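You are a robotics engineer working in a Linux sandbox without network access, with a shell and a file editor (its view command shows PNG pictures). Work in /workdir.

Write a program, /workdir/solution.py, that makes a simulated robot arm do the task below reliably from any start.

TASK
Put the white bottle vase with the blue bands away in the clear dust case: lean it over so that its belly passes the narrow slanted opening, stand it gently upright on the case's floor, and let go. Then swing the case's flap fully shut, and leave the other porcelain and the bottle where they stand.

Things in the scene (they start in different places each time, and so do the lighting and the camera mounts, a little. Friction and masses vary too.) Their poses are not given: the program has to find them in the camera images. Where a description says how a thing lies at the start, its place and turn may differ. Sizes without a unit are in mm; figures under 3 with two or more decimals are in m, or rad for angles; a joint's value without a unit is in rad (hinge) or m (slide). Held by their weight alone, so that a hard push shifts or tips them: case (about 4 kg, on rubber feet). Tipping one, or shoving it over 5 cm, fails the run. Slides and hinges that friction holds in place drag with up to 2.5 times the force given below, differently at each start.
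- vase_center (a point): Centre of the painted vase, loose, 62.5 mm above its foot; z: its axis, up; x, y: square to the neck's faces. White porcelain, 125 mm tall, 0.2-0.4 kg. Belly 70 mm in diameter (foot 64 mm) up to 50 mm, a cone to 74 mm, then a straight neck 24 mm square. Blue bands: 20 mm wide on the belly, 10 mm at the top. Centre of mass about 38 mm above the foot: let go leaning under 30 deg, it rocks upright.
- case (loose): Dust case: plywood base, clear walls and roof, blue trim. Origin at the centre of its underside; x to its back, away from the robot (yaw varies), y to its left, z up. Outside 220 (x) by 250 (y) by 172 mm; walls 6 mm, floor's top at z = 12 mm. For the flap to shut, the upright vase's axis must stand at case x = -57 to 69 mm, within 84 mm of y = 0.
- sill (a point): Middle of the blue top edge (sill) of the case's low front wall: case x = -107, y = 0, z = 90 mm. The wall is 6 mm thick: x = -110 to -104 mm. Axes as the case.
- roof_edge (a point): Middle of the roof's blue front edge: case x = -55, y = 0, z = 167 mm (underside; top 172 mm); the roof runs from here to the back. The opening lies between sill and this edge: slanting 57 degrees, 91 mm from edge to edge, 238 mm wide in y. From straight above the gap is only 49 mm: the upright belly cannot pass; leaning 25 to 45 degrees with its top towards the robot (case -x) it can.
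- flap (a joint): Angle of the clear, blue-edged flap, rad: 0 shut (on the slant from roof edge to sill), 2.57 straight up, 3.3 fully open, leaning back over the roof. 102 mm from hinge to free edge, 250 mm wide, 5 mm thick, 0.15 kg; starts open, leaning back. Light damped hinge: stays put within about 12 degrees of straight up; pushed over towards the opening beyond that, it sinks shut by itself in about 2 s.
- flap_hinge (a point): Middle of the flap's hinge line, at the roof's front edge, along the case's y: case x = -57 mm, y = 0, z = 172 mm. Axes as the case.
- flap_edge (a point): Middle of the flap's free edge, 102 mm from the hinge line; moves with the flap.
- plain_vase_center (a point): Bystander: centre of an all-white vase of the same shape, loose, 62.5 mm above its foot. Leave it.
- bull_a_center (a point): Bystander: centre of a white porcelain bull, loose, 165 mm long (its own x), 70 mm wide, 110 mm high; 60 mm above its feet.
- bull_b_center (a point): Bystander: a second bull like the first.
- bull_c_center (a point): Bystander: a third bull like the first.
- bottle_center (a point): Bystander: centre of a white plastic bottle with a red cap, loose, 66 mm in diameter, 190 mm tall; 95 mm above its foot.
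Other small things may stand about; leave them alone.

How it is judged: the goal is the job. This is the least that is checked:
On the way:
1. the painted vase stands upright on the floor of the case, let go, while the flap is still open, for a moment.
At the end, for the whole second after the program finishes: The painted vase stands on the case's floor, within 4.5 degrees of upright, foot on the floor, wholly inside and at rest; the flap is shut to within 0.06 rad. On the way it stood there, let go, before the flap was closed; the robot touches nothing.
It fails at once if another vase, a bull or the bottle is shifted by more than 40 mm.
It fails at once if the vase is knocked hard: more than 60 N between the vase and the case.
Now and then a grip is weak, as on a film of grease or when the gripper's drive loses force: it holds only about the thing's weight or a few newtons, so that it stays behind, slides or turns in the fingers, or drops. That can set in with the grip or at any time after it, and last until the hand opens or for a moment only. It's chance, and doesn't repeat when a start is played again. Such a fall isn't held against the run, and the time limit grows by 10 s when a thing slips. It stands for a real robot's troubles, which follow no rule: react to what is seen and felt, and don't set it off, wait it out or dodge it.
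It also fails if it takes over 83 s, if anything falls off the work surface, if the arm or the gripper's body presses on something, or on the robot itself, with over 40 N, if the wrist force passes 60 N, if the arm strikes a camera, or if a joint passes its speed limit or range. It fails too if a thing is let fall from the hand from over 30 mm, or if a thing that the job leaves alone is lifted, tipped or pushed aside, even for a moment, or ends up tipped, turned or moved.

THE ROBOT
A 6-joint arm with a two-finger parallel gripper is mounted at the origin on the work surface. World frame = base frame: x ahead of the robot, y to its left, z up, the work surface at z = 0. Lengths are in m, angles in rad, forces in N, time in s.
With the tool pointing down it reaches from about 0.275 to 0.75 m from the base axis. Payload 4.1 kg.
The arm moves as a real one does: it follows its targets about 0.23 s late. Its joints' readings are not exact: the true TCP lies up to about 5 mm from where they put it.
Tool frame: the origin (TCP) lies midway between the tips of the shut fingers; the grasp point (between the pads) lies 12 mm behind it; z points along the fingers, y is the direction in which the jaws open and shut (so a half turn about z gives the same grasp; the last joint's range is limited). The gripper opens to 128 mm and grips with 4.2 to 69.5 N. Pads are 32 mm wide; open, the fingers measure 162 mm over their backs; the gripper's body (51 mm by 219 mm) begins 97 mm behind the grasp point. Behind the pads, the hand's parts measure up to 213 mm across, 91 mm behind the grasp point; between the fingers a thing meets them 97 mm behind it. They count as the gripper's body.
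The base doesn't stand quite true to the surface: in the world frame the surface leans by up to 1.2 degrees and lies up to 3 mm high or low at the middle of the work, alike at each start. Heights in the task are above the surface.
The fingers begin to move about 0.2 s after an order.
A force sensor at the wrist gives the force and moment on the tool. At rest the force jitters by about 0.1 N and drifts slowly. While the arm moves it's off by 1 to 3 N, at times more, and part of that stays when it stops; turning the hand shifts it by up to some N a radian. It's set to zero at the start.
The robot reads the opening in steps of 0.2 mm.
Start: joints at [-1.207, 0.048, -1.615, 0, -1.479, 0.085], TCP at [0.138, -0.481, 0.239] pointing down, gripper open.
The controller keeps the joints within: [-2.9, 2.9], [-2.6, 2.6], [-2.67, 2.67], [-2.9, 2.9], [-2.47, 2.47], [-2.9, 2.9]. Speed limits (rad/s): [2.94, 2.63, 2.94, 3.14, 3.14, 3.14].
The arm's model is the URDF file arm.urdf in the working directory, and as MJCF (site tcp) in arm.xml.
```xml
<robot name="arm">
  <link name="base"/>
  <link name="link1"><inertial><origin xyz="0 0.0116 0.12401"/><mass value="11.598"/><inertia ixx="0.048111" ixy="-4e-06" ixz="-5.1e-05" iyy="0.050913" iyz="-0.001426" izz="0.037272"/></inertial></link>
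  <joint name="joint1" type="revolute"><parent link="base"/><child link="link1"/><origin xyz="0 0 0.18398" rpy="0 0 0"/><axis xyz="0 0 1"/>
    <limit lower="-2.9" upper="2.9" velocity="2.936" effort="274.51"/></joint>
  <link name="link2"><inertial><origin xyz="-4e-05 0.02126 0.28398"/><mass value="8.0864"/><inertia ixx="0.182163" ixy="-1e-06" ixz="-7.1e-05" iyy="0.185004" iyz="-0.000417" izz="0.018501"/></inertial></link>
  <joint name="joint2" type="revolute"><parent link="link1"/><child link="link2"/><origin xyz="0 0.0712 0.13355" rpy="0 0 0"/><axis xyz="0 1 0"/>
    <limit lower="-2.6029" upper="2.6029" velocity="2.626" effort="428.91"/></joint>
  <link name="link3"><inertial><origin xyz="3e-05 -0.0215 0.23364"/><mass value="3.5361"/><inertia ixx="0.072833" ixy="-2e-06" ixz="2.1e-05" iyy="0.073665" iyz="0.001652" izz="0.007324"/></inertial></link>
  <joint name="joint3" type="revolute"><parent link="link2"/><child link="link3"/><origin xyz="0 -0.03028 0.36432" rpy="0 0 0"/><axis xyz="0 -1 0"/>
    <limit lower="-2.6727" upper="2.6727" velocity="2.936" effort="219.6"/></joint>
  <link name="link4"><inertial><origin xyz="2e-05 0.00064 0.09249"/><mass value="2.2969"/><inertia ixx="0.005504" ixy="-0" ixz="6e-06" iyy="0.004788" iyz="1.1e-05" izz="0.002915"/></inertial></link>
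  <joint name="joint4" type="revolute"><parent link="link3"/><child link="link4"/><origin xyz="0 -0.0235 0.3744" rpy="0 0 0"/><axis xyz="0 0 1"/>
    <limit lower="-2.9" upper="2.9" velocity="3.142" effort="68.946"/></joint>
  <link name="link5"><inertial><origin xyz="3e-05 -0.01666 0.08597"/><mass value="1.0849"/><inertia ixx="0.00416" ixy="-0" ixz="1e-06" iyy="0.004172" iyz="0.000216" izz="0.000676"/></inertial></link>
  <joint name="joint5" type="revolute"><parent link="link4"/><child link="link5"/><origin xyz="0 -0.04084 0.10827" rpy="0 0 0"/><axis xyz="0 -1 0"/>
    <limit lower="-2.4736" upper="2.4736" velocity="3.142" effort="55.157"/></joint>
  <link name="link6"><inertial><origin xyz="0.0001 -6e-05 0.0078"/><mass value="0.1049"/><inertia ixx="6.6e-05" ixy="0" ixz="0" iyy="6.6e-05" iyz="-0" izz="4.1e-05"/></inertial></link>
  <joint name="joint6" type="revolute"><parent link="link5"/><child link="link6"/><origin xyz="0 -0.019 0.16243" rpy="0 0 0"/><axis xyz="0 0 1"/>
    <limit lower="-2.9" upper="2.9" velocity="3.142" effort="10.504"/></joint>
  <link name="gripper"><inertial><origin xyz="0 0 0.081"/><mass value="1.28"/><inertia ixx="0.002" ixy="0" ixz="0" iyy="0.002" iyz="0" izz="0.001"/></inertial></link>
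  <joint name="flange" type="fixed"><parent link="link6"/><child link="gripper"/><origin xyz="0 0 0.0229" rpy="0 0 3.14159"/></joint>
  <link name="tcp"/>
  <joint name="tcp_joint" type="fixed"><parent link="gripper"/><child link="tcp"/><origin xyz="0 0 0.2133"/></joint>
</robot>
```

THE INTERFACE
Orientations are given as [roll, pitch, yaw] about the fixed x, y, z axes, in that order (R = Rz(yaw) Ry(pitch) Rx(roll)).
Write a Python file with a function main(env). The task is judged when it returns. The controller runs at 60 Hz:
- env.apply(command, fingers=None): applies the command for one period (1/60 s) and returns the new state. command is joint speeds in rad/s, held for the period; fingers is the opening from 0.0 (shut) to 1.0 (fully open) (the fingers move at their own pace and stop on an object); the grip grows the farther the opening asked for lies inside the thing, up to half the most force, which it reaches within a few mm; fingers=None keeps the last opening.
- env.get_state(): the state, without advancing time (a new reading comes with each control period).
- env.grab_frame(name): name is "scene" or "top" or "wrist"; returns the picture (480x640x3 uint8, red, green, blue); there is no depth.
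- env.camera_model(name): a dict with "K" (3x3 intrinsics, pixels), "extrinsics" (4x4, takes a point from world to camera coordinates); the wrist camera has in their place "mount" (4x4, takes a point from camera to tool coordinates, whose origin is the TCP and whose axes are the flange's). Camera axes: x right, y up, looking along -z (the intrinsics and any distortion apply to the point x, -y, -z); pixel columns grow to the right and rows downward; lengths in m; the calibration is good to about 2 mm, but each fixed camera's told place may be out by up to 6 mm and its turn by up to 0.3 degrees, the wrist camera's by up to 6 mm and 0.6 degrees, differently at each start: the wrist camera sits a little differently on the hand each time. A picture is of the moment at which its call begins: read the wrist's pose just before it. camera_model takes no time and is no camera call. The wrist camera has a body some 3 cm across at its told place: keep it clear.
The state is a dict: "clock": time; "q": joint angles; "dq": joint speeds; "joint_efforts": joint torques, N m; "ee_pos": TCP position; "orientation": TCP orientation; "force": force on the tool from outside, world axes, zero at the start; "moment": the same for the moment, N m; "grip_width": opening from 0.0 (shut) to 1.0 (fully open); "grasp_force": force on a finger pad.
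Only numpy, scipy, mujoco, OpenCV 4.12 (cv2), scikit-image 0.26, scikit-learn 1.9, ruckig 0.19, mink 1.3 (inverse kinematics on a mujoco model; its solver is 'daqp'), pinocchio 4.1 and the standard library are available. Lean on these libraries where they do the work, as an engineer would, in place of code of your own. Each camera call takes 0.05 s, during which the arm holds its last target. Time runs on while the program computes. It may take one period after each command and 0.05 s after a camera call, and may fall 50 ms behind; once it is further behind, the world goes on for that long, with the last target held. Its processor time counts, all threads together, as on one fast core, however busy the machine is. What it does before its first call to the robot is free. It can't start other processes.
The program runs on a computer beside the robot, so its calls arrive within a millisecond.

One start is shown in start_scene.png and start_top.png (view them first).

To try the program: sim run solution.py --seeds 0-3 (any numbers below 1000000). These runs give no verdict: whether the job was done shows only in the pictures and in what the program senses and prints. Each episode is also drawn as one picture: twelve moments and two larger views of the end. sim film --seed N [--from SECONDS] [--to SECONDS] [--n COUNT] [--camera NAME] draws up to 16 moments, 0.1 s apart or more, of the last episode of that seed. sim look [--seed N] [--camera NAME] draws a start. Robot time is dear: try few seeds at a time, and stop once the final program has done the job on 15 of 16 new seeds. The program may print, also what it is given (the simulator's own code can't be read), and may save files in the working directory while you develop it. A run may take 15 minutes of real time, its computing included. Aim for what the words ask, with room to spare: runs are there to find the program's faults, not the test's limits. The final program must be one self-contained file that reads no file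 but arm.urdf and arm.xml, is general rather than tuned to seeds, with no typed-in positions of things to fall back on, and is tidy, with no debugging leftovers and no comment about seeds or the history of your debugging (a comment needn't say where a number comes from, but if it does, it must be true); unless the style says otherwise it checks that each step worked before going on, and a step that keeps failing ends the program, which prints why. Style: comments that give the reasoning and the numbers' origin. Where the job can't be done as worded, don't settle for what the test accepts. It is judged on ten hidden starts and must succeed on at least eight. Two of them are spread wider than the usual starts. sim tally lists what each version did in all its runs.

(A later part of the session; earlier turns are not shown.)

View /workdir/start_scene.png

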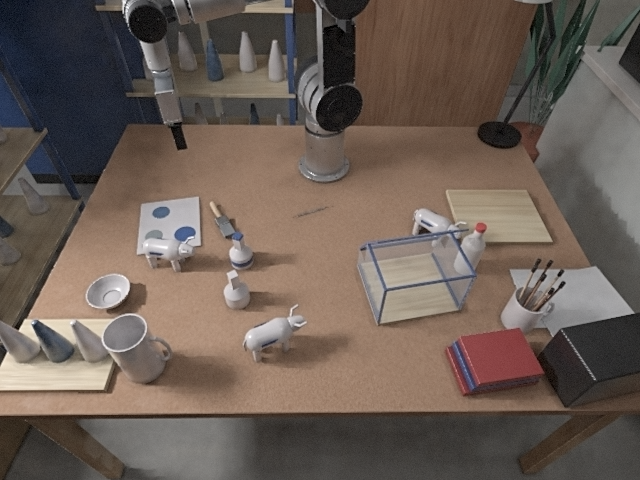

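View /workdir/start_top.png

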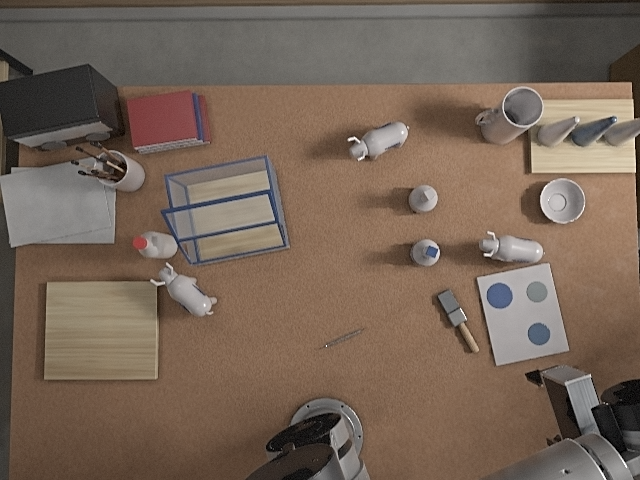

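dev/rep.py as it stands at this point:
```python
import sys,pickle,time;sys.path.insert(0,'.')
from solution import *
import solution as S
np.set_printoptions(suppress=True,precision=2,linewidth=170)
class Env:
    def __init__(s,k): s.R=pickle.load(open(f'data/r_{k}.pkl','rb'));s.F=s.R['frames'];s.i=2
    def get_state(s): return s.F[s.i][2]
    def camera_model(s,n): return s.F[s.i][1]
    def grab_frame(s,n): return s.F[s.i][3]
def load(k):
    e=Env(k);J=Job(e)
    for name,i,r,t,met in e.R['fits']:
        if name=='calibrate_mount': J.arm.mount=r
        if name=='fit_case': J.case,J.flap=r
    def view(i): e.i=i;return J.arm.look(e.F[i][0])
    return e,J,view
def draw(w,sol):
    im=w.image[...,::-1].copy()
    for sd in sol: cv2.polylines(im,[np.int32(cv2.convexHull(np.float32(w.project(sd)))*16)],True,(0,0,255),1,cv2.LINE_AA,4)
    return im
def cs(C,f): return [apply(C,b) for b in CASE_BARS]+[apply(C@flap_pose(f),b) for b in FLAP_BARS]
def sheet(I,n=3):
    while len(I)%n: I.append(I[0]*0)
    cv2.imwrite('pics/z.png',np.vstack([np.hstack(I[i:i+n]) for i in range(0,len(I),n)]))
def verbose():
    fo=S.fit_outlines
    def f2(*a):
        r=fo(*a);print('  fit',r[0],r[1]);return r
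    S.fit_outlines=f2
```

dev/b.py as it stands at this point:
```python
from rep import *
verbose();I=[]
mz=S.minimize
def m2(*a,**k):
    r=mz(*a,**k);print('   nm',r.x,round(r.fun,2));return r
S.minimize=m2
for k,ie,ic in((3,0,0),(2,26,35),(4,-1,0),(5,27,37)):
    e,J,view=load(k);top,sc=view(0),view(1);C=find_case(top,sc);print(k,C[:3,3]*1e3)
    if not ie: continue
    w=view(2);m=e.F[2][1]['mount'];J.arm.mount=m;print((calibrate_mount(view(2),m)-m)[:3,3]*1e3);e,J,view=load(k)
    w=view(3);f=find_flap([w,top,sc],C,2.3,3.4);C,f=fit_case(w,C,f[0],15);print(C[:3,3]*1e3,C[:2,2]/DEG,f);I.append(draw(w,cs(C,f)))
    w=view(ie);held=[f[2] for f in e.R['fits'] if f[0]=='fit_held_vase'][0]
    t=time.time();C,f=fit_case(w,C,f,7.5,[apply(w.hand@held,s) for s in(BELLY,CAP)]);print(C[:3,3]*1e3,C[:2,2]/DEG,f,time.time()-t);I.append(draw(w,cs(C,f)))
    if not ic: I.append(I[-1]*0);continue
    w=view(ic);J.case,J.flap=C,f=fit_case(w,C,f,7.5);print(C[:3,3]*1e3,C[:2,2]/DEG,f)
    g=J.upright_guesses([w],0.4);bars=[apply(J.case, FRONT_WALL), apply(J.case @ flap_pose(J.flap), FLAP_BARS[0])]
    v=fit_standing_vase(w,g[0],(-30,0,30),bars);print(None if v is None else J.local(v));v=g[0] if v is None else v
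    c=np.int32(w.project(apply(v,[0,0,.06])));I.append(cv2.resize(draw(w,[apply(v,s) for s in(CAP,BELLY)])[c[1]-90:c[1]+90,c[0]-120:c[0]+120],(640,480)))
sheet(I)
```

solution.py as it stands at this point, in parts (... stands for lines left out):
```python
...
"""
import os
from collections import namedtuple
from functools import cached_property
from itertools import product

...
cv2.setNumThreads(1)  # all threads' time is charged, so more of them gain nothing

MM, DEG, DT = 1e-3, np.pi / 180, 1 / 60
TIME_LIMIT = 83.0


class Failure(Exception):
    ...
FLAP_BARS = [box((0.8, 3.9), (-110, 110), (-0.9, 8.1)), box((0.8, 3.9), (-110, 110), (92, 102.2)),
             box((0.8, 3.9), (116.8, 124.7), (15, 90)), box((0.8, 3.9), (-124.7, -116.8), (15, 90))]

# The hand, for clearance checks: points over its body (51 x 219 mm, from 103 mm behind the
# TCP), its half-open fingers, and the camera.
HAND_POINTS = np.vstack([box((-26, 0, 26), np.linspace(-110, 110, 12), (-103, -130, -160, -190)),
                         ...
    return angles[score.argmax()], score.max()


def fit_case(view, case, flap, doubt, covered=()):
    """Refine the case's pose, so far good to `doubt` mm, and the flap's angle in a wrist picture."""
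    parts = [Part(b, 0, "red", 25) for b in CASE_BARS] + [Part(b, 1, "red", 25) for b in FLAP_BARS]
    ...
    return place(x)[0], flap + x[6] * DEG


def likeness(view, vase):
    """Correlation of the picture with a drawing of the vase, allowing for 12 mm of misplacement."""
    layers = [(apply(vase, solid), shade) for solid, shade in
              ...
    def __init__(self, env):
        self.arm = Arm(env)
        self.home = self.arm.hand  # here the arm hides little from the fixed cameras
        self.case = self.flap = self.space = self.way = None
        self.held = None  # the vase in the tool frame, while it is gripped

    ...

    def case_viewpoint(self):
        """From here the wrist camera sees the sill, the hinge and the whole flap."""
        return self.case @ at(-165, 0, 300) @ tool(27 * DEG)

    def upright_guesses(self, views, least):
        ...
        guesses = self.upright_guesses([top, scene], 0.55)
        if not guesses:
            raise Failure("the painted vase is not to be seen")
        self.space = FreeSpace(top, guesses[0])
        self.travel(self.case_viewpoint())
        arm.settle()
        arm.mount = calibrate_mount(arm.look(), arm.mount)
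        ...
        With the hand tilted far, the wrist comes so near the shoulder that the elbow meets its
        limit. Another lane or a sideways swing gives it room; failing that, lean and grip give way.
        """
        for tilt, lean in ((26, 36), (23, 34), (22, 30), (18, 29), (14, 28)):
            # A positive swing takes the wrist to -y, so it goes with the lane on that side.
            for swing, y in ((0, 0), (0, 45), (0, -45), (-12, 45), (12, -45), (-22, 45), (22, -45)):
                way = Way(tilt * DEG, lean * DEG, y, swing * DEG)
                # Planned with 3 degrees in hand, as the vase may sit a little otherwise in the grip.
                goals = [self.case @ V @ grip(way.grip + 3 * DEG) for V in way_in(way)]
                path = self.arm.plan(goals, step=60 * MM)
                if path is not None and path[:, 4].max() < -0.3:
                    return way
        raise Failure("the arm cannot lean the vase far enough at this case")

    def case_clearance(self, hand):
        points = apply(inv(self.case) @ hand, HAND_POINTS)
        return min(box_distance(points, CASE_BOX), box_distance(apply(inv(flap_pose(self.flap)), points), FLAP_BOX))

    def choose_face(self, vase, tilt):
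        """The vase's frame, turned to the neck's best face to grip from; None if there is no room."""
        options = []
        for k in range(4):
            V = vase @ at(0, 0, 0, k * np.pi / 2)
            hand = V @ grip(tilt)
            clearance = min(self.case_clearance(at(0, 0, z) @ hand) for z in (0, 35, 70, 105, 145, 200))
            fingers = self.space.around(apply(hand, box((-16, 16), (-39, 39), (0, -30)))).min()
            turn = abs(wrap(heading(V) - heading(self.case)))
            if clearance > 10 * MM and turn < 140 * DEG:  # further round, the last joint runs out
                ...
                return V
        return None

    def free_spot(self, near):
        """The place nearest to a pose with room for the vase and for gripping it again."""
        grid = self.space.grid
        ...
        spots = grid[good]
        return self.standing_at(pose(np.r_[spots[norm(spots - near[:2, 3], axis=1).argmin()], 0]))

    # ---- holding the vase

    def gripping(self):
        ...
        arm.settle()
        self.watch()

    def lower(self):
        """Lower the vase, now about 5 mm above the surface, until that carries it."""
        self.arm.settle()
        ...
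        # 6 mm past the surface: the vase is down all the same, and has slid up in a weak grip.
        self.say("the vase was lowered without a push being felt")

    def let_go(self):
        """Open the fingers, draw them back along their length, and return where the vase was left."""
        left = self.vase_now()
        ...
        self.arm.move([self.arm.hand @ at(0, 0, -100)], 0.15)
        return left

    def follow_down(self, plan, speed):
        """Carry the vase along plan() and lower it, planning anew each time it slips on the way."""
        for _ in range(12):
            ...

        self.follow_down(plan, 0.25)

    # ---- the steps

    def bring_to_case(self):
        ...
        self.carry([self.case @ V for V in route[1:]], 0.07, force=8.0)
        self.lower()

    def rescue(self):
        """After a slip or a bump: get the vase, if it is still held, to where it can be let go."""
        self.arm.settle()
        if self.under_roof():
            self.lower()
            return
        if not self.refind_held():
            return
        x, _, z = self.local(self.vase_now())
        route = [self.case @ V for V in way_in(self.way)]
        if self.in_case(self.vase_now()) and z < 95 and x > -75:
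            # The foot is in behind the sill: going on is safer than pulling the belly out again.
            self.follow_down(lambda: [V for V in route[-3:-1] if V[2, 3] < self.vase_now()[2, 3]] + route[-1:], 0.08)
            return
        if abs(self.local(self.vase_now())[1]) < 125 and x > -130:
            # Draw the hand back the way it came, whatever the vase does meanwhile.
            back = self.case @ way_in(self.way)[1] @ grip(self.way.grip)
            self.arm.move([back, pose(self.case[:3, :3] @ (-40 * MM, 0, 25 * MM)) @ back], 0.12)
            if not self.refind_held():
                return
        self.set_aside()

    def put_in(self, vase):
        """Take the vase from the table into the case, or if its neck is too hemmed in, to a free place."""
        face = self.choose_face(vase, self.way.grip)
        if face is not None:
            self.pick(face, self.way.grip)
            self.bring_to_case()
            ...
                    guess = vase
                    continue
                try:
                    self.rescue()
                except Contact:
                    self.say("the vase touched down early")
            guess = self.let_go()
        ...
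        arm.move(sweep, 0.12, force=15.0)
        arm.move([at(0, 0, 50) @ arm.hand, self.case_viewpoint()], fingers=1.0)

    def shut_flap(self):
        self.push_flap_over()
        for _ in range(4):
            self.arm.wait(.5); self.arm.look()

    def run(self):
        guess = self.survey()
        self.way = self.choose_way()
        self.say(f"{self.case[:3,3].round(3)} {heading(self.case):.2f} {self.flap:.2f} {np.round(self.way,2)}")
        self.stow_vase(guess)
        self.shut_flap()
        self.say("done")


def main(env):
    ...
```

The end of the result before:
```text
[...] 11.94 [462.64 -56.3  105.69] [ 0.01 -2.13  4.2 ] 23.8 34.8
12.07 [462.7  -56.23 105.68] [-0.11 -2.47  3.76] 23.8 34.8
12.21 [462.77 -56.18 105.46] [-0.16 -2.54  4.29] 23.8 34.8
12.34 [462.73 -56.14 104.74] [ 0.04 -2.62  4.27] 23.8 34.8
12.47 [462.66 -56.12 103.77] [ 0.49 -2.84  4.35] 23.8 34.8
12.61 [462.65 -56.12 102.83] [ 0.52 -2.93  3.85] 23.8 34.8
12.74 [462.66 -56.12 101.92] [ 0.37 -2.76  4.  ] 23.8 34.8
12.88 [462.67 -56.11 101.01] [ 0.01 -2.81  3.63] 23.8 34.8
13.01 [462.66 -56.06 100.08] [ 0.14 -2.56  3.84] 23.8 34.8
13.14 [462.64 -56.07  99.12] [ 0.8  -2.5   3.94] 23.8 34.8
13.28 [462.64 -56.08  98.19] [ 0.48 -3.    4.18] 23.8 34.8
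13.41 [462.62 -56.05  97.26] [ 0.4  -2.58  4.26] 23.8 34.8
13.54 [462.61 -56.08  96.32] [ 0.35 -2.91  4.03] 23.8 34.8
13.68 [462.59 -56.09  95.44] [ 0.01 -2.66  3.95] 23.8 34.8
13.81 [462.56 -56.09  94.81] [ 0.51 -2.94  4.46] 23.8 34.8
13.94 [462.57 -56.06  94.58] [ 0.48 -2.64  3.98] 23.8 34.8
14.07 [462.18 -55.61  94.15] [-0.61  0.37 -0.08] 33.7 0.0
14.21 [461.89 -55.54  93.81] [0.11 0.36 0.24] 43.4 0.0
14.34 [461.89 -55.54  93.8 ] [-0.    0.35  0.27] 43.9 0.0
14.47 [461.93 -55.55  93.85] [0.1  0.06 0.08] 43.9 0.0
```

View /workdir/pics/z.png

View /workdir/pics/part_0_6.png

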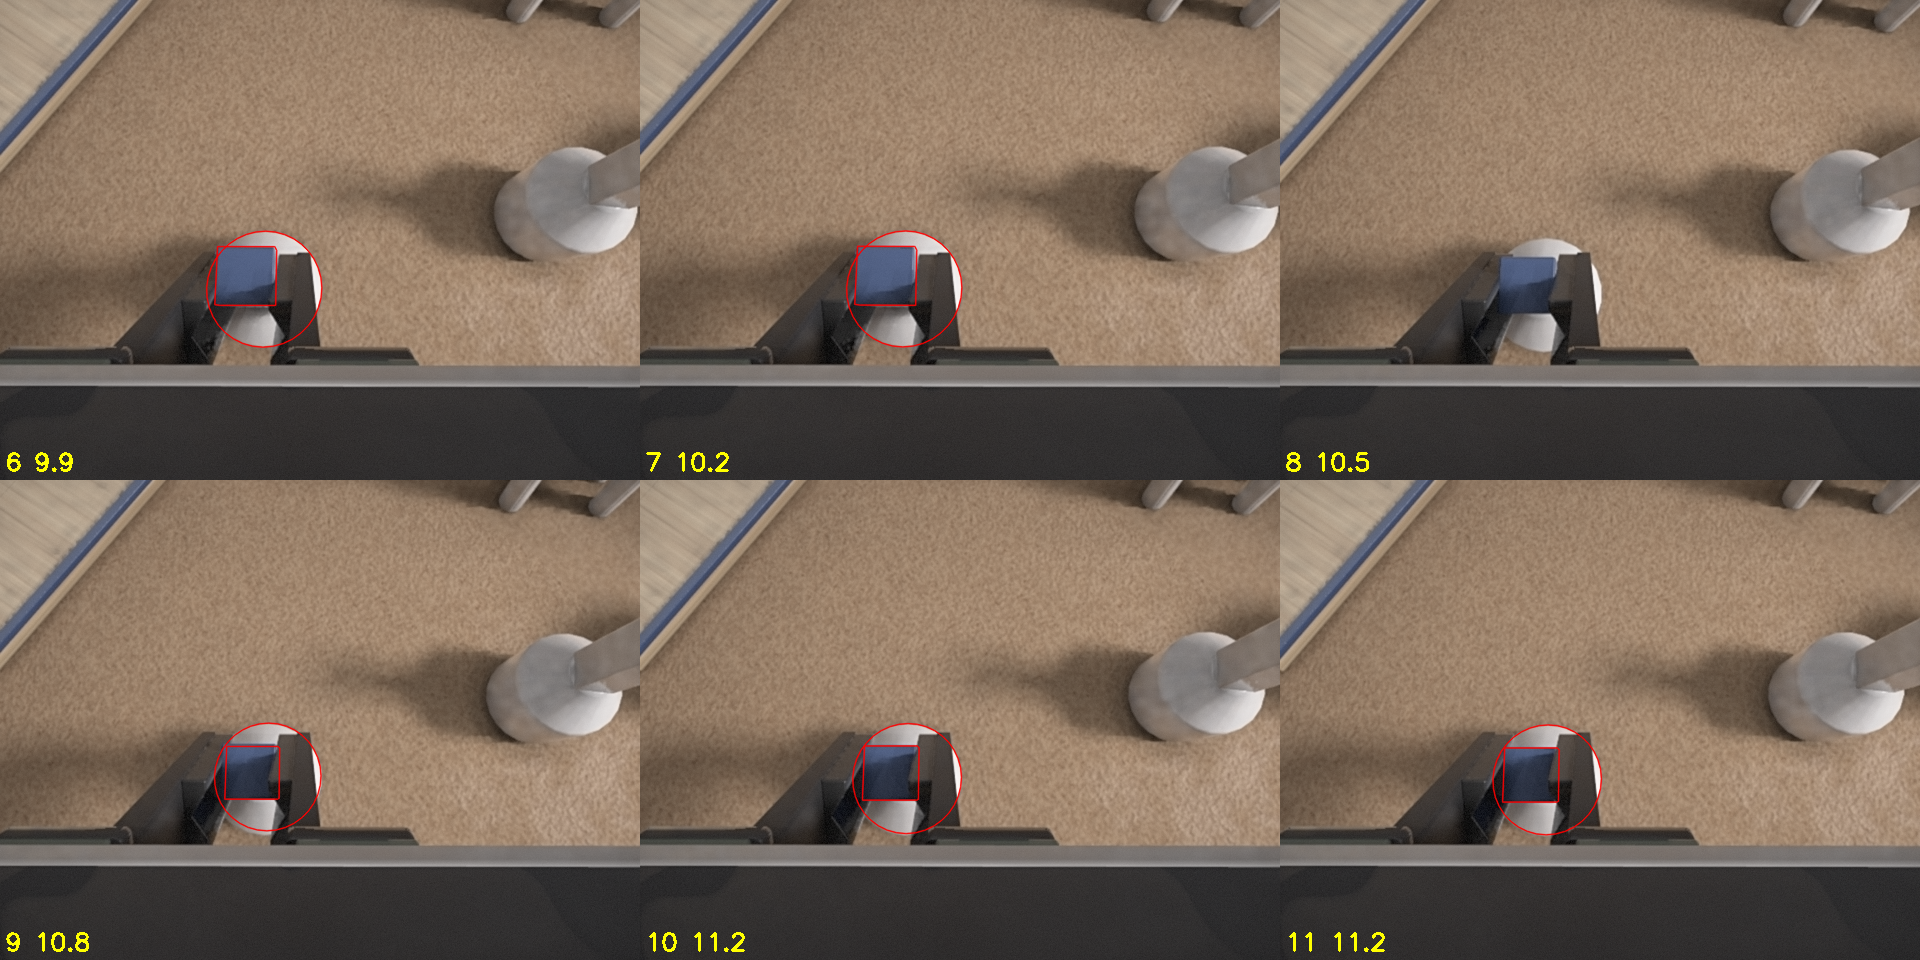

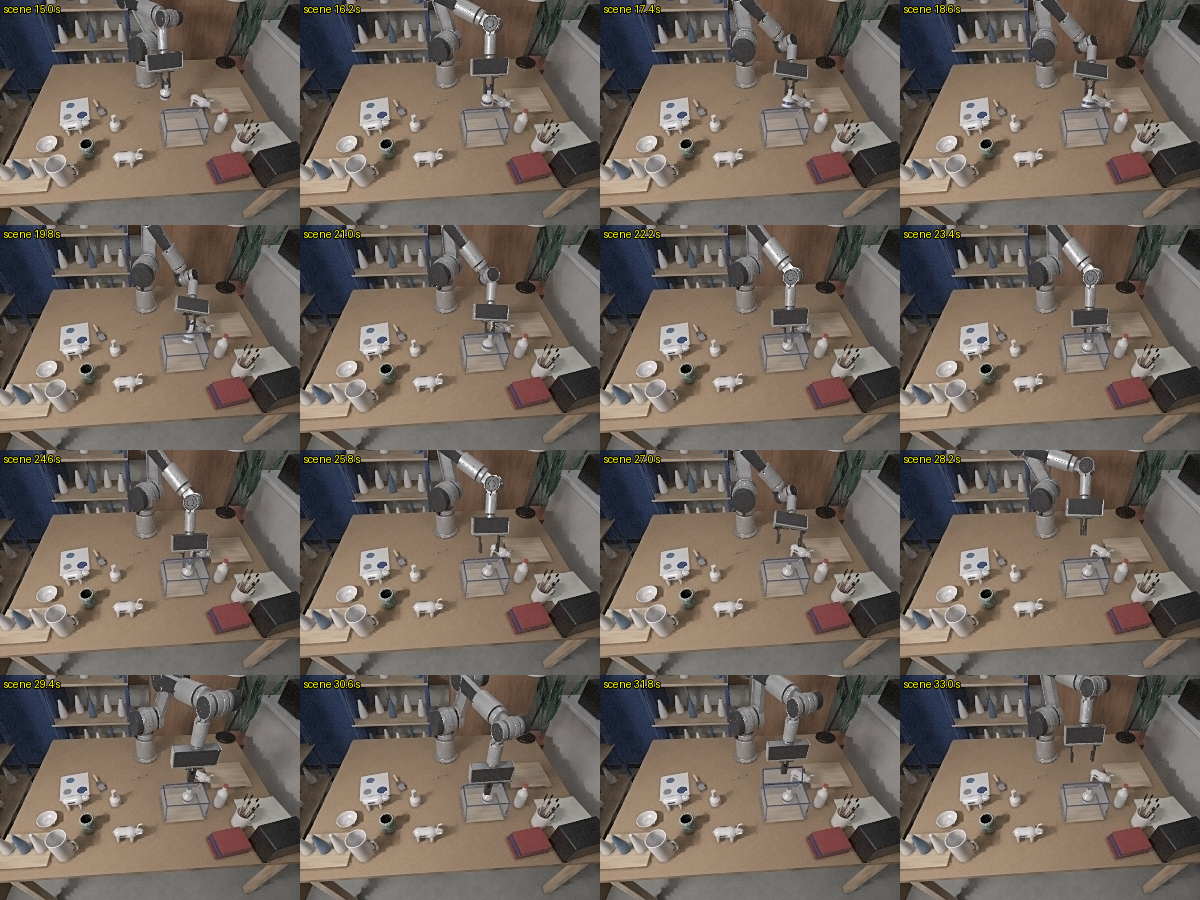

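```bash
cd /workdir; python - <<'E'
s=open('solution.py').read()
def rep(a,b):
    global s
    assert s.count(a)==1,(s.count(a),a);s=s.replace(a,b)
def cut(a,b,new):
    global s
    i=s.index(a);j=s.index(b,i);s=s[:i]+new+s[j:]
rep("TIME_LIMIT = 83.0\n","")
rep("# The hand, for clearance checks",'''# Boxes round the bottle's body and cap, with 5 mm for the top camera's error.
BOTTLE_BOXES = [box((-38, 38), (-38, 38), (0, 165)), box((-22, 22), (-22, 22), (0, 190))]

# The hand, for clearance checks''')
rep('''def fit_case(view''','''def measure_flap(view, case):
    """The flap's angle, for a case whose pose is exact: where its free edge's bar is best outlined."""
    angles, scores = np.arange(-0.09, 3.4, 0.015), []
    for angle in angles:
        T = case @ flap_pose(angle)
        points, normals = view.outline(FLAP_BARS[1], T, 60)
        uv = view.project(apply(T, points))
        scores.append(np.clip(lookup(view.red, uv + 1.5 * normals) - lookup(view.red, uv - 1.5 * normals), 0, 40).mean()
                      * (lookup(view.blueness, uv - 3 * normals) > -0.02).mean())
    return angles[np.argmax(scores)]


def fit_case(view''')
rep('''def likeness(view''','''def find_bottles(top):
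    """Foot poses under small round red patches: the bottle is the one thing as tall as the hand gets low."""
    red, green = top.red, top.image[..., 1]
    mask = np.uint8(cv2.GaussianBlur((red - green) / (red + green + 20), (0, 0), 1.0) > 0.24)
    _, _, stats, centres = cv2.connectedComponentsWithStats(mask)
    # The cap is about 14 px across.
    return [pose(top.unproject(centre, 0.185) * (1, 1, 0)) for (_, _, w, h, area), centre in zip(stats, centres)
            if area > 60 and max(w, h) < 26]


def likeness(view''')
rep("self.case = self.flap = self.space = self.way = None","self.case = self.case_from_above = self.flap = self.space = self.way = None\n        self.bottles = []")
rep("        self.space = FreeSpace(top, guesses[0])\n","        self.space, self.bottles = FreeSpace(top, guesses[0]), find_bottles(top)\n")
rep("doubt=15)\n","doubt=15)\n        self.case_from_above = self.case\n")
rep('''        return self.case @ at(-165, 0, 300)''','''        return (self.case if self.case_from_above is None else self.case_from_above) @ at(-165, 0, 300)''')
cut("        for tilt, lean in ((26, 36)","    def choose_face",'''        for tilt, lean in ((26, 36), (23, 34), (22, 30), (18, 29), (14, 28)):
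            # A positive swing takes the wrist to -y, so it helps most with the lane on that side.
            for swing, y in ((0, 0), (0, 45), (0, -45), (-12, 45), (12, -45), (-22, 45), (22, -45), (-22, 0), (22, 0)):
                way = Way(tilt * DEG, lean * DEG, y, swing * DEG)
                # Planned with 3 degrees in hand, as the vase may sit a little otherwise in the grip.
                goals = [self.case @ V @ grip(way.grip + 3 * DEG) for V in way_in(way)]
                if min(map(self.bottle_clearance, goals)) > 12 * MM:
                    path = self.arm.plan(goals, step=60 * MM)
                    if path is not None and path[:, 4].max() < -0.3:
                        return way
        raise Failure("the arm cannot lean the vase far enough at this case")

    def bottle_clearance(self, hand):
        return min((box_distance(apply(inv(bottle) @ hand, HAND_POINTS), part)
                    for bottle in self.bottles for part in BOTTLE_BOXES), default=1.0)

    def clearance(self, hand):
        """From the hand, outside the case, to the tall things: case, flap and bottle."""
        points = apply(inv(self.case) @ hand, HAND_POINTS)
        return min(box_distance(points, CASE_BOX), box_distance(apply(inv(flap_pose(self.flap)), points), FLAP_BOX),
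                   self.bottle_clearance(hand))

''')
s=s.replace("self.case_clearance(","self.clearance(")
cut("    def free_spot","    # ---- holding",'''    def free_spots(self, near):
        """Upright poses on the table with 15 mm or more around the belly, nearest to `near` first."""
        grid, room = self.space.grid[::3, ::3], self.space.room[::3, ::3]
        local = apply(inv(self.case), np.dstack([grid, np.zeros(grid.shape[:2])]))
        off_case = norm(np.maximum(np.abs(local[..., :2]) - CASE_BOX.max(0)[:2], 0), axis=-1)
        radius = norm(grid, axis=-1)
        spots = grid[(room > 50 * MM) & (off_case > 60 * MM) & (radius > 0.36) & (radius < 0.68)]
        for spot in spots[np.argsort(norm(spots - near[:2, 3], axis=1))][:150]:
            yield self.standing_at(pose(np.r_[spot, 0]))

    def can_visit(self, hand):
        """Whether the hand can come straight down to this pose, outside the case."""
        points = apply(hand, HAND_POINTS[HAND_POINTS[:, 2] < -0.1])
        low = points[points[:, 2] < STAGE_HEIGHT * MM]
        return (min(self.clearance(at(0, 0, z) @ hand) for z in (0, 50, 100)) > 10 * MM
                and (self.space.around(low) > 5 * MM).all()
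                and self.arm.plan([pose((0, 0, 0.3 - hand[2, 3])) @ hand, hand], step=60 * MM) is not None)

''')
cut("    def lower(self)","    def let_go",'''    def lower(self, height=5):
        """Lower the vase, now about `height` mm above the surface, until that carries it."""
        self.arm.settle()
        # 3 N is about the vase's weight; at 7 mm/s the stop adds only some N to it. If no push
        # is felt by 6 mm past the surface, the vase is down all the same and slides in a weak grip.
        with suppress(Contact):
            self.arm.move([at(0, 0, -height - 6) @ self.arm.hand], 0.007, force=3.0)

''')
rep("from functools import","from contextlib import suppress\nfrom functools import")
cut("    def follow_down","    # ---- the steps",'''    def resting(self, spot):
        """The held vase 5 mm above the spot: upright, or leaning if else the hand would tilt over 40 degrees.

        Let go leaning under 30 degrees, the vase rocks upright.
        """
        tilt = np.arctan2(self.held[2, 0], -self.held[2, 2])
        lean = np.clip(tilt - 40 * DEG, 0, 22 * DEG)
        return spot @ at(0, 0, 5 + 32 * np.sin(lean)) @ pose(turn=(0, lean, 0))

    def follow_down(self, plan, speed):
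        """Carry the vase along plan() and lower it, planning anew each time it slips on the way."""
        for _ in range(12):
            try:
                self.carry(plan(), speed, force=7.0)
                break
            except Contact:
                return
            except Slipped:
                if not self.gripping():
                    return
                if self.under_roof():
                    break
                self.refind_held()
        self.lower(10)

    def set_aside(self):
        """Stand the vase on a free place of the table, to be gripped afresh."""
        yaw = at(0, 0, 0, heading(inv(self.case) @ self.arm.hand))
        spot = next((spot @ yaw for spot in self.free_spots(self.vase_now())
                     if self.can_visit(self.resting(spot @ yaw) @ inv(self.held))), None)
        if spot is None:
            raise Failure("there is no free place to stand the vase")

        def plan():
            now, down = self.vase_now(), self.resting(spot)
            if norm((now - spot)[:2, 3]) < 20 * MM:
                return [down]
            rise = max(0.0, STAGE_HEIGHT * MM - now[2, 3])
            return [pose((0, 0, rise)) @ now, pose((0, 0, now[2, 3] + rise - down[2, 3])) @ down, down]

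        self.follow_down(plan, 0.25)

''')
cut("    def rescue(self)","    def put_in",'''    def rescue(self):
        """After a slip or a bump: get the vase, if it is still held, to where it can be let go."""
        now = self.vase_now()
        height = self.local(now)[2] - self.local(self.standing_at(now))[2]
        if not self.gripping():
            return
        if height < 30:
            self.lower(height)
            return
        self.refind_held()
        x, y, z = self.local(self.vase_now())
        route = [self.case @ V for V in way_in(self.way)]
        if self.in_case(self.vase_now()) and z < 95 and x > -75:
            # The foot is in behind the sill: going on is safer than pulling the belly out again.
            floor = self.case @ at(-42, y, FLOOR)
            self.follow_down(lambda: [self.resting(floor)], 0.06)
            return
        if abs(y) < 125 and x > -130:
            # Draw the hand back the way it came, whatever the vase does meanwhile.
            back = route[1] @ grip(self.way.grip)
            self.arm.move([back, pose(self.case[:3, :3] @ (-30 * MM, 0, 25 * MM)) @ back], 0.12)
            self.refind_held()
        if self.gripping():
            self.set_aside()

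''')
rep('''                try:
                    self.rescue()
                except Contact:
                    self.say("the vase touched down early")
''','''                self.rescue()
''')
cut("    def shut_flap","    def run(self)",'''    def press_flap(self):
        """Press a flap that has stopped short on down with the fingertips, 85 mm from the hinge."""
        arc = [self.case @ pose(apply(flap_pose(angle), (18 * MM, 0, 85 * MM))) @ tool(25 * DEG)
               for angle in np.linspace(self.flap + 0.25, -0.15, 8)]
        self.arm.move([at(0, 0, 30) @ arc[0], arc[0]], 0.2, fingers=0.0)
        with suppress(Contact):
            self.arm.move(arc[1:], 0.03, force=6.0)
        self.arm.move([self.arm.hand @ at(0, 0, -40), self.case_viewpoint()], 0.2)

    def shut_flap(self):
        arm = self.arm
        for _ in range(3):
            if self.flap > 1.7:
                self.push_flap_over()
            else:
                self.press_flap()
            for _ in range(5):  # it takes about 2 s to sink
                arm.wait(0.5, fingers=1.0)
                # The case as first measured from this same viewpoint, so the arm's errors drop out.
                self.flap = measure_flap(arm.look(), self.case_from_above)
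                if self.flap < 0.04:
                    self.say(f"the flap is shut ({self.flap:.2f} rad)")
                    return
            self.say(f"the flap has stopped at {self.flap:.2f} rad")
        raise Failure("the flap will not shut")

''')
rep('''        self.say(f"{self.case[:3,3].round(3)} {heading(self.case):.2f} {self.flap:.2f} {np.round(self.way,2)}")
''','''        self.say(f"the vase will lean {self.way.lean / DEG:.0f} degrees, gripped at {self.way.grip / DEG:.0f}")
''')
rep('''        self.say("done")\n''','''        self.arm.wait(0.5)\n''')
open('solution.py','w').write(s)
E
cat > dev/b.py <<'E'
from rep import *
import glob
for k in (2,4,5,6,7):
    e,J,view=load(k);C=[f[2] for f in e.R['fits'] if f[0]=='fit_case'][0]
    t=time.time();print(k,C[1],measure_flap(view(3),C[0]),time.time()-t,[measure_flap(view(i),C[0]) for i in(-1,-4)] if k>5 else '',[b[:2,3] for b in find_bottles(view(0))])
# top-only robustness on the 'look' pictures, with a borrowed calibration
e,J,view=load(2);t0=view(0);I=[]
for i in list(range(1,9))+list(range(10,34)):
    im=cv2.imread(f'pics/look_{i}.png')[...,::-1];w=View(im,t0.K,inv(e.F[0][1]['extrinsics']));C=find_case(w,w);J.case=C
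    g=J.upright_guesses([w],0.3);B=find_bottles(w)
    print(i,len(B),np.array([likeness(w,v) for v in g]),end=' | ')
    I.append(draw(w,[apply(C,b) for b in CASE_BARS]+[apply(g[0],BELLY)]+[apply(b,BOTTLE_BOXES[1]) for b in B])[100:320,90:490])
sheet(I,5)
E
python dev/b.py
```

View /workdir/pics/z.png

```text
2 3.273652620677656 3.255 0.05059170722961426  [array([0.52, 0.48])]
4 2.9103691958966227 2.91 0.04900002479553223  [array([0.55, 0.49])]
5 3.2867810457645077 3.3 0.04797935485839844  [array([0.55, 0.45])]
6 3.2735094859338907 3.24 0.05595660209655762 [np.float64(-0.015), np.float64(-0.015)] [array([0.54, 0.46])]
7 2.90570783325464 2.91 0.04433941841125488 [np.float64(-0.015), np.float64(0.04500000000000001)] [array([0.55, 0.49])]
1 2 [0.94 0.6  0.59 0.52 0.48 0.41] | 2 1 [0.91 0.57 0.53 0.49 0.47 0.46 0.43 0.42] | 3 1 [0.91 0.66 0.62 0.58 0.57 0.55 0.51 0.46 0.4 ] | 4 1 [0.92 0.58 0.57 0.54 0.53 0.5  0.47 0.43 0.43] | 5 1 [0.95 0.56 0.54 0.51 0.5  0.49 0.49 0.44 0.44 0.35] | 6 1 [0.93 0.59 0.57 0.57 0.52 0.51 0.43] | 7 1 [0.9  0.6  0.56 0.54 0.54 0.54 0.53 0.53 0.44 0.44 0.36] | 8 1 [0.94 0.6  0.57 0.55 0.54 0.5  0.48 0.43] | 10 1 [0.94 0.61 0.54 0.52 0.51 0.5  0.46 0.4  0.3 ] | 11 1 [0.94 0.52 0.51 0.48 0.47 0.43 0.41] | 12 1 [0.91 0.6  0.59 0.56 0.54 0.52 0.46 0.45 0.37] | 13 1 [0.89 0.62 0.55 0.55 0.55 0.5  0.48 0.43] | 14 1 [0.94 0.57 0.56 0.55 0.54 0.49 0.49 0.46 0.39 0.33 0.32 0.31] | 15 1 [0.95 0.56 0.52 0.51 0.47 0.47 0.42] | 16 1 [0.94 0.64 0.6  0.59 0.57 0.57 0.55 0.55 0.48 0.44 0.42 0.4 ] | 17 1 [0.89 0.56 0.55 0.53 0.52 0.42 0.37] | 18 1 [0.9  0.63 0.55 0.51 0.48 0.47] | 19 1 [0.94 0.57 0.52 0.5  0.48 0.41] | 20 1 [0.91 0.58 0.55 0.55 0.54 0.5  0.47 0.45 0.44 0.41] | 21 1 [0.92 0.6  0.55 0.53 0.53 0.45 0.44] | 22 1 [0.92 0.58 0.51 0.5  0.5  0.47 0.46 0.41 0.33] | 23 1 [0.88 0.59 0.59 0.53 0.52 0.51 0.46 0.45 0.38 0.32] | 24 1 [0.91 0.58 0.55 0.55 0.54 0.48 0.47 0.43 0.41] | 25 1 [0.91 0.66 0.65 0.58 0.47] | 26 1 [0.92 0.58 0.55 0.52 0.42 0.36 0.36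] | 27 1 [0.95 0.62 0.57 0.55 0.53 0.47 0.46 0.45] | 28 1 [0.95 0.54 0.54 0.44 0.42] | 29 1 [0.91 0.54 0.53 0.53 0.52 0.46 0.43] | 30 1 [0.95 0.55 0.54 0.53 0.51 0.42] | 31 1 [0.93 0.6  0.51 0.51 0.49 0.45 0.43 0.31] | 32 1 [0.94 0.57 0.57 0.55 0.51 0.5  0.43 0.43 0.41 0.34] | 33 1 [0.94 0.62 0.56 0.55 0.47 0.45 0.41] |
```

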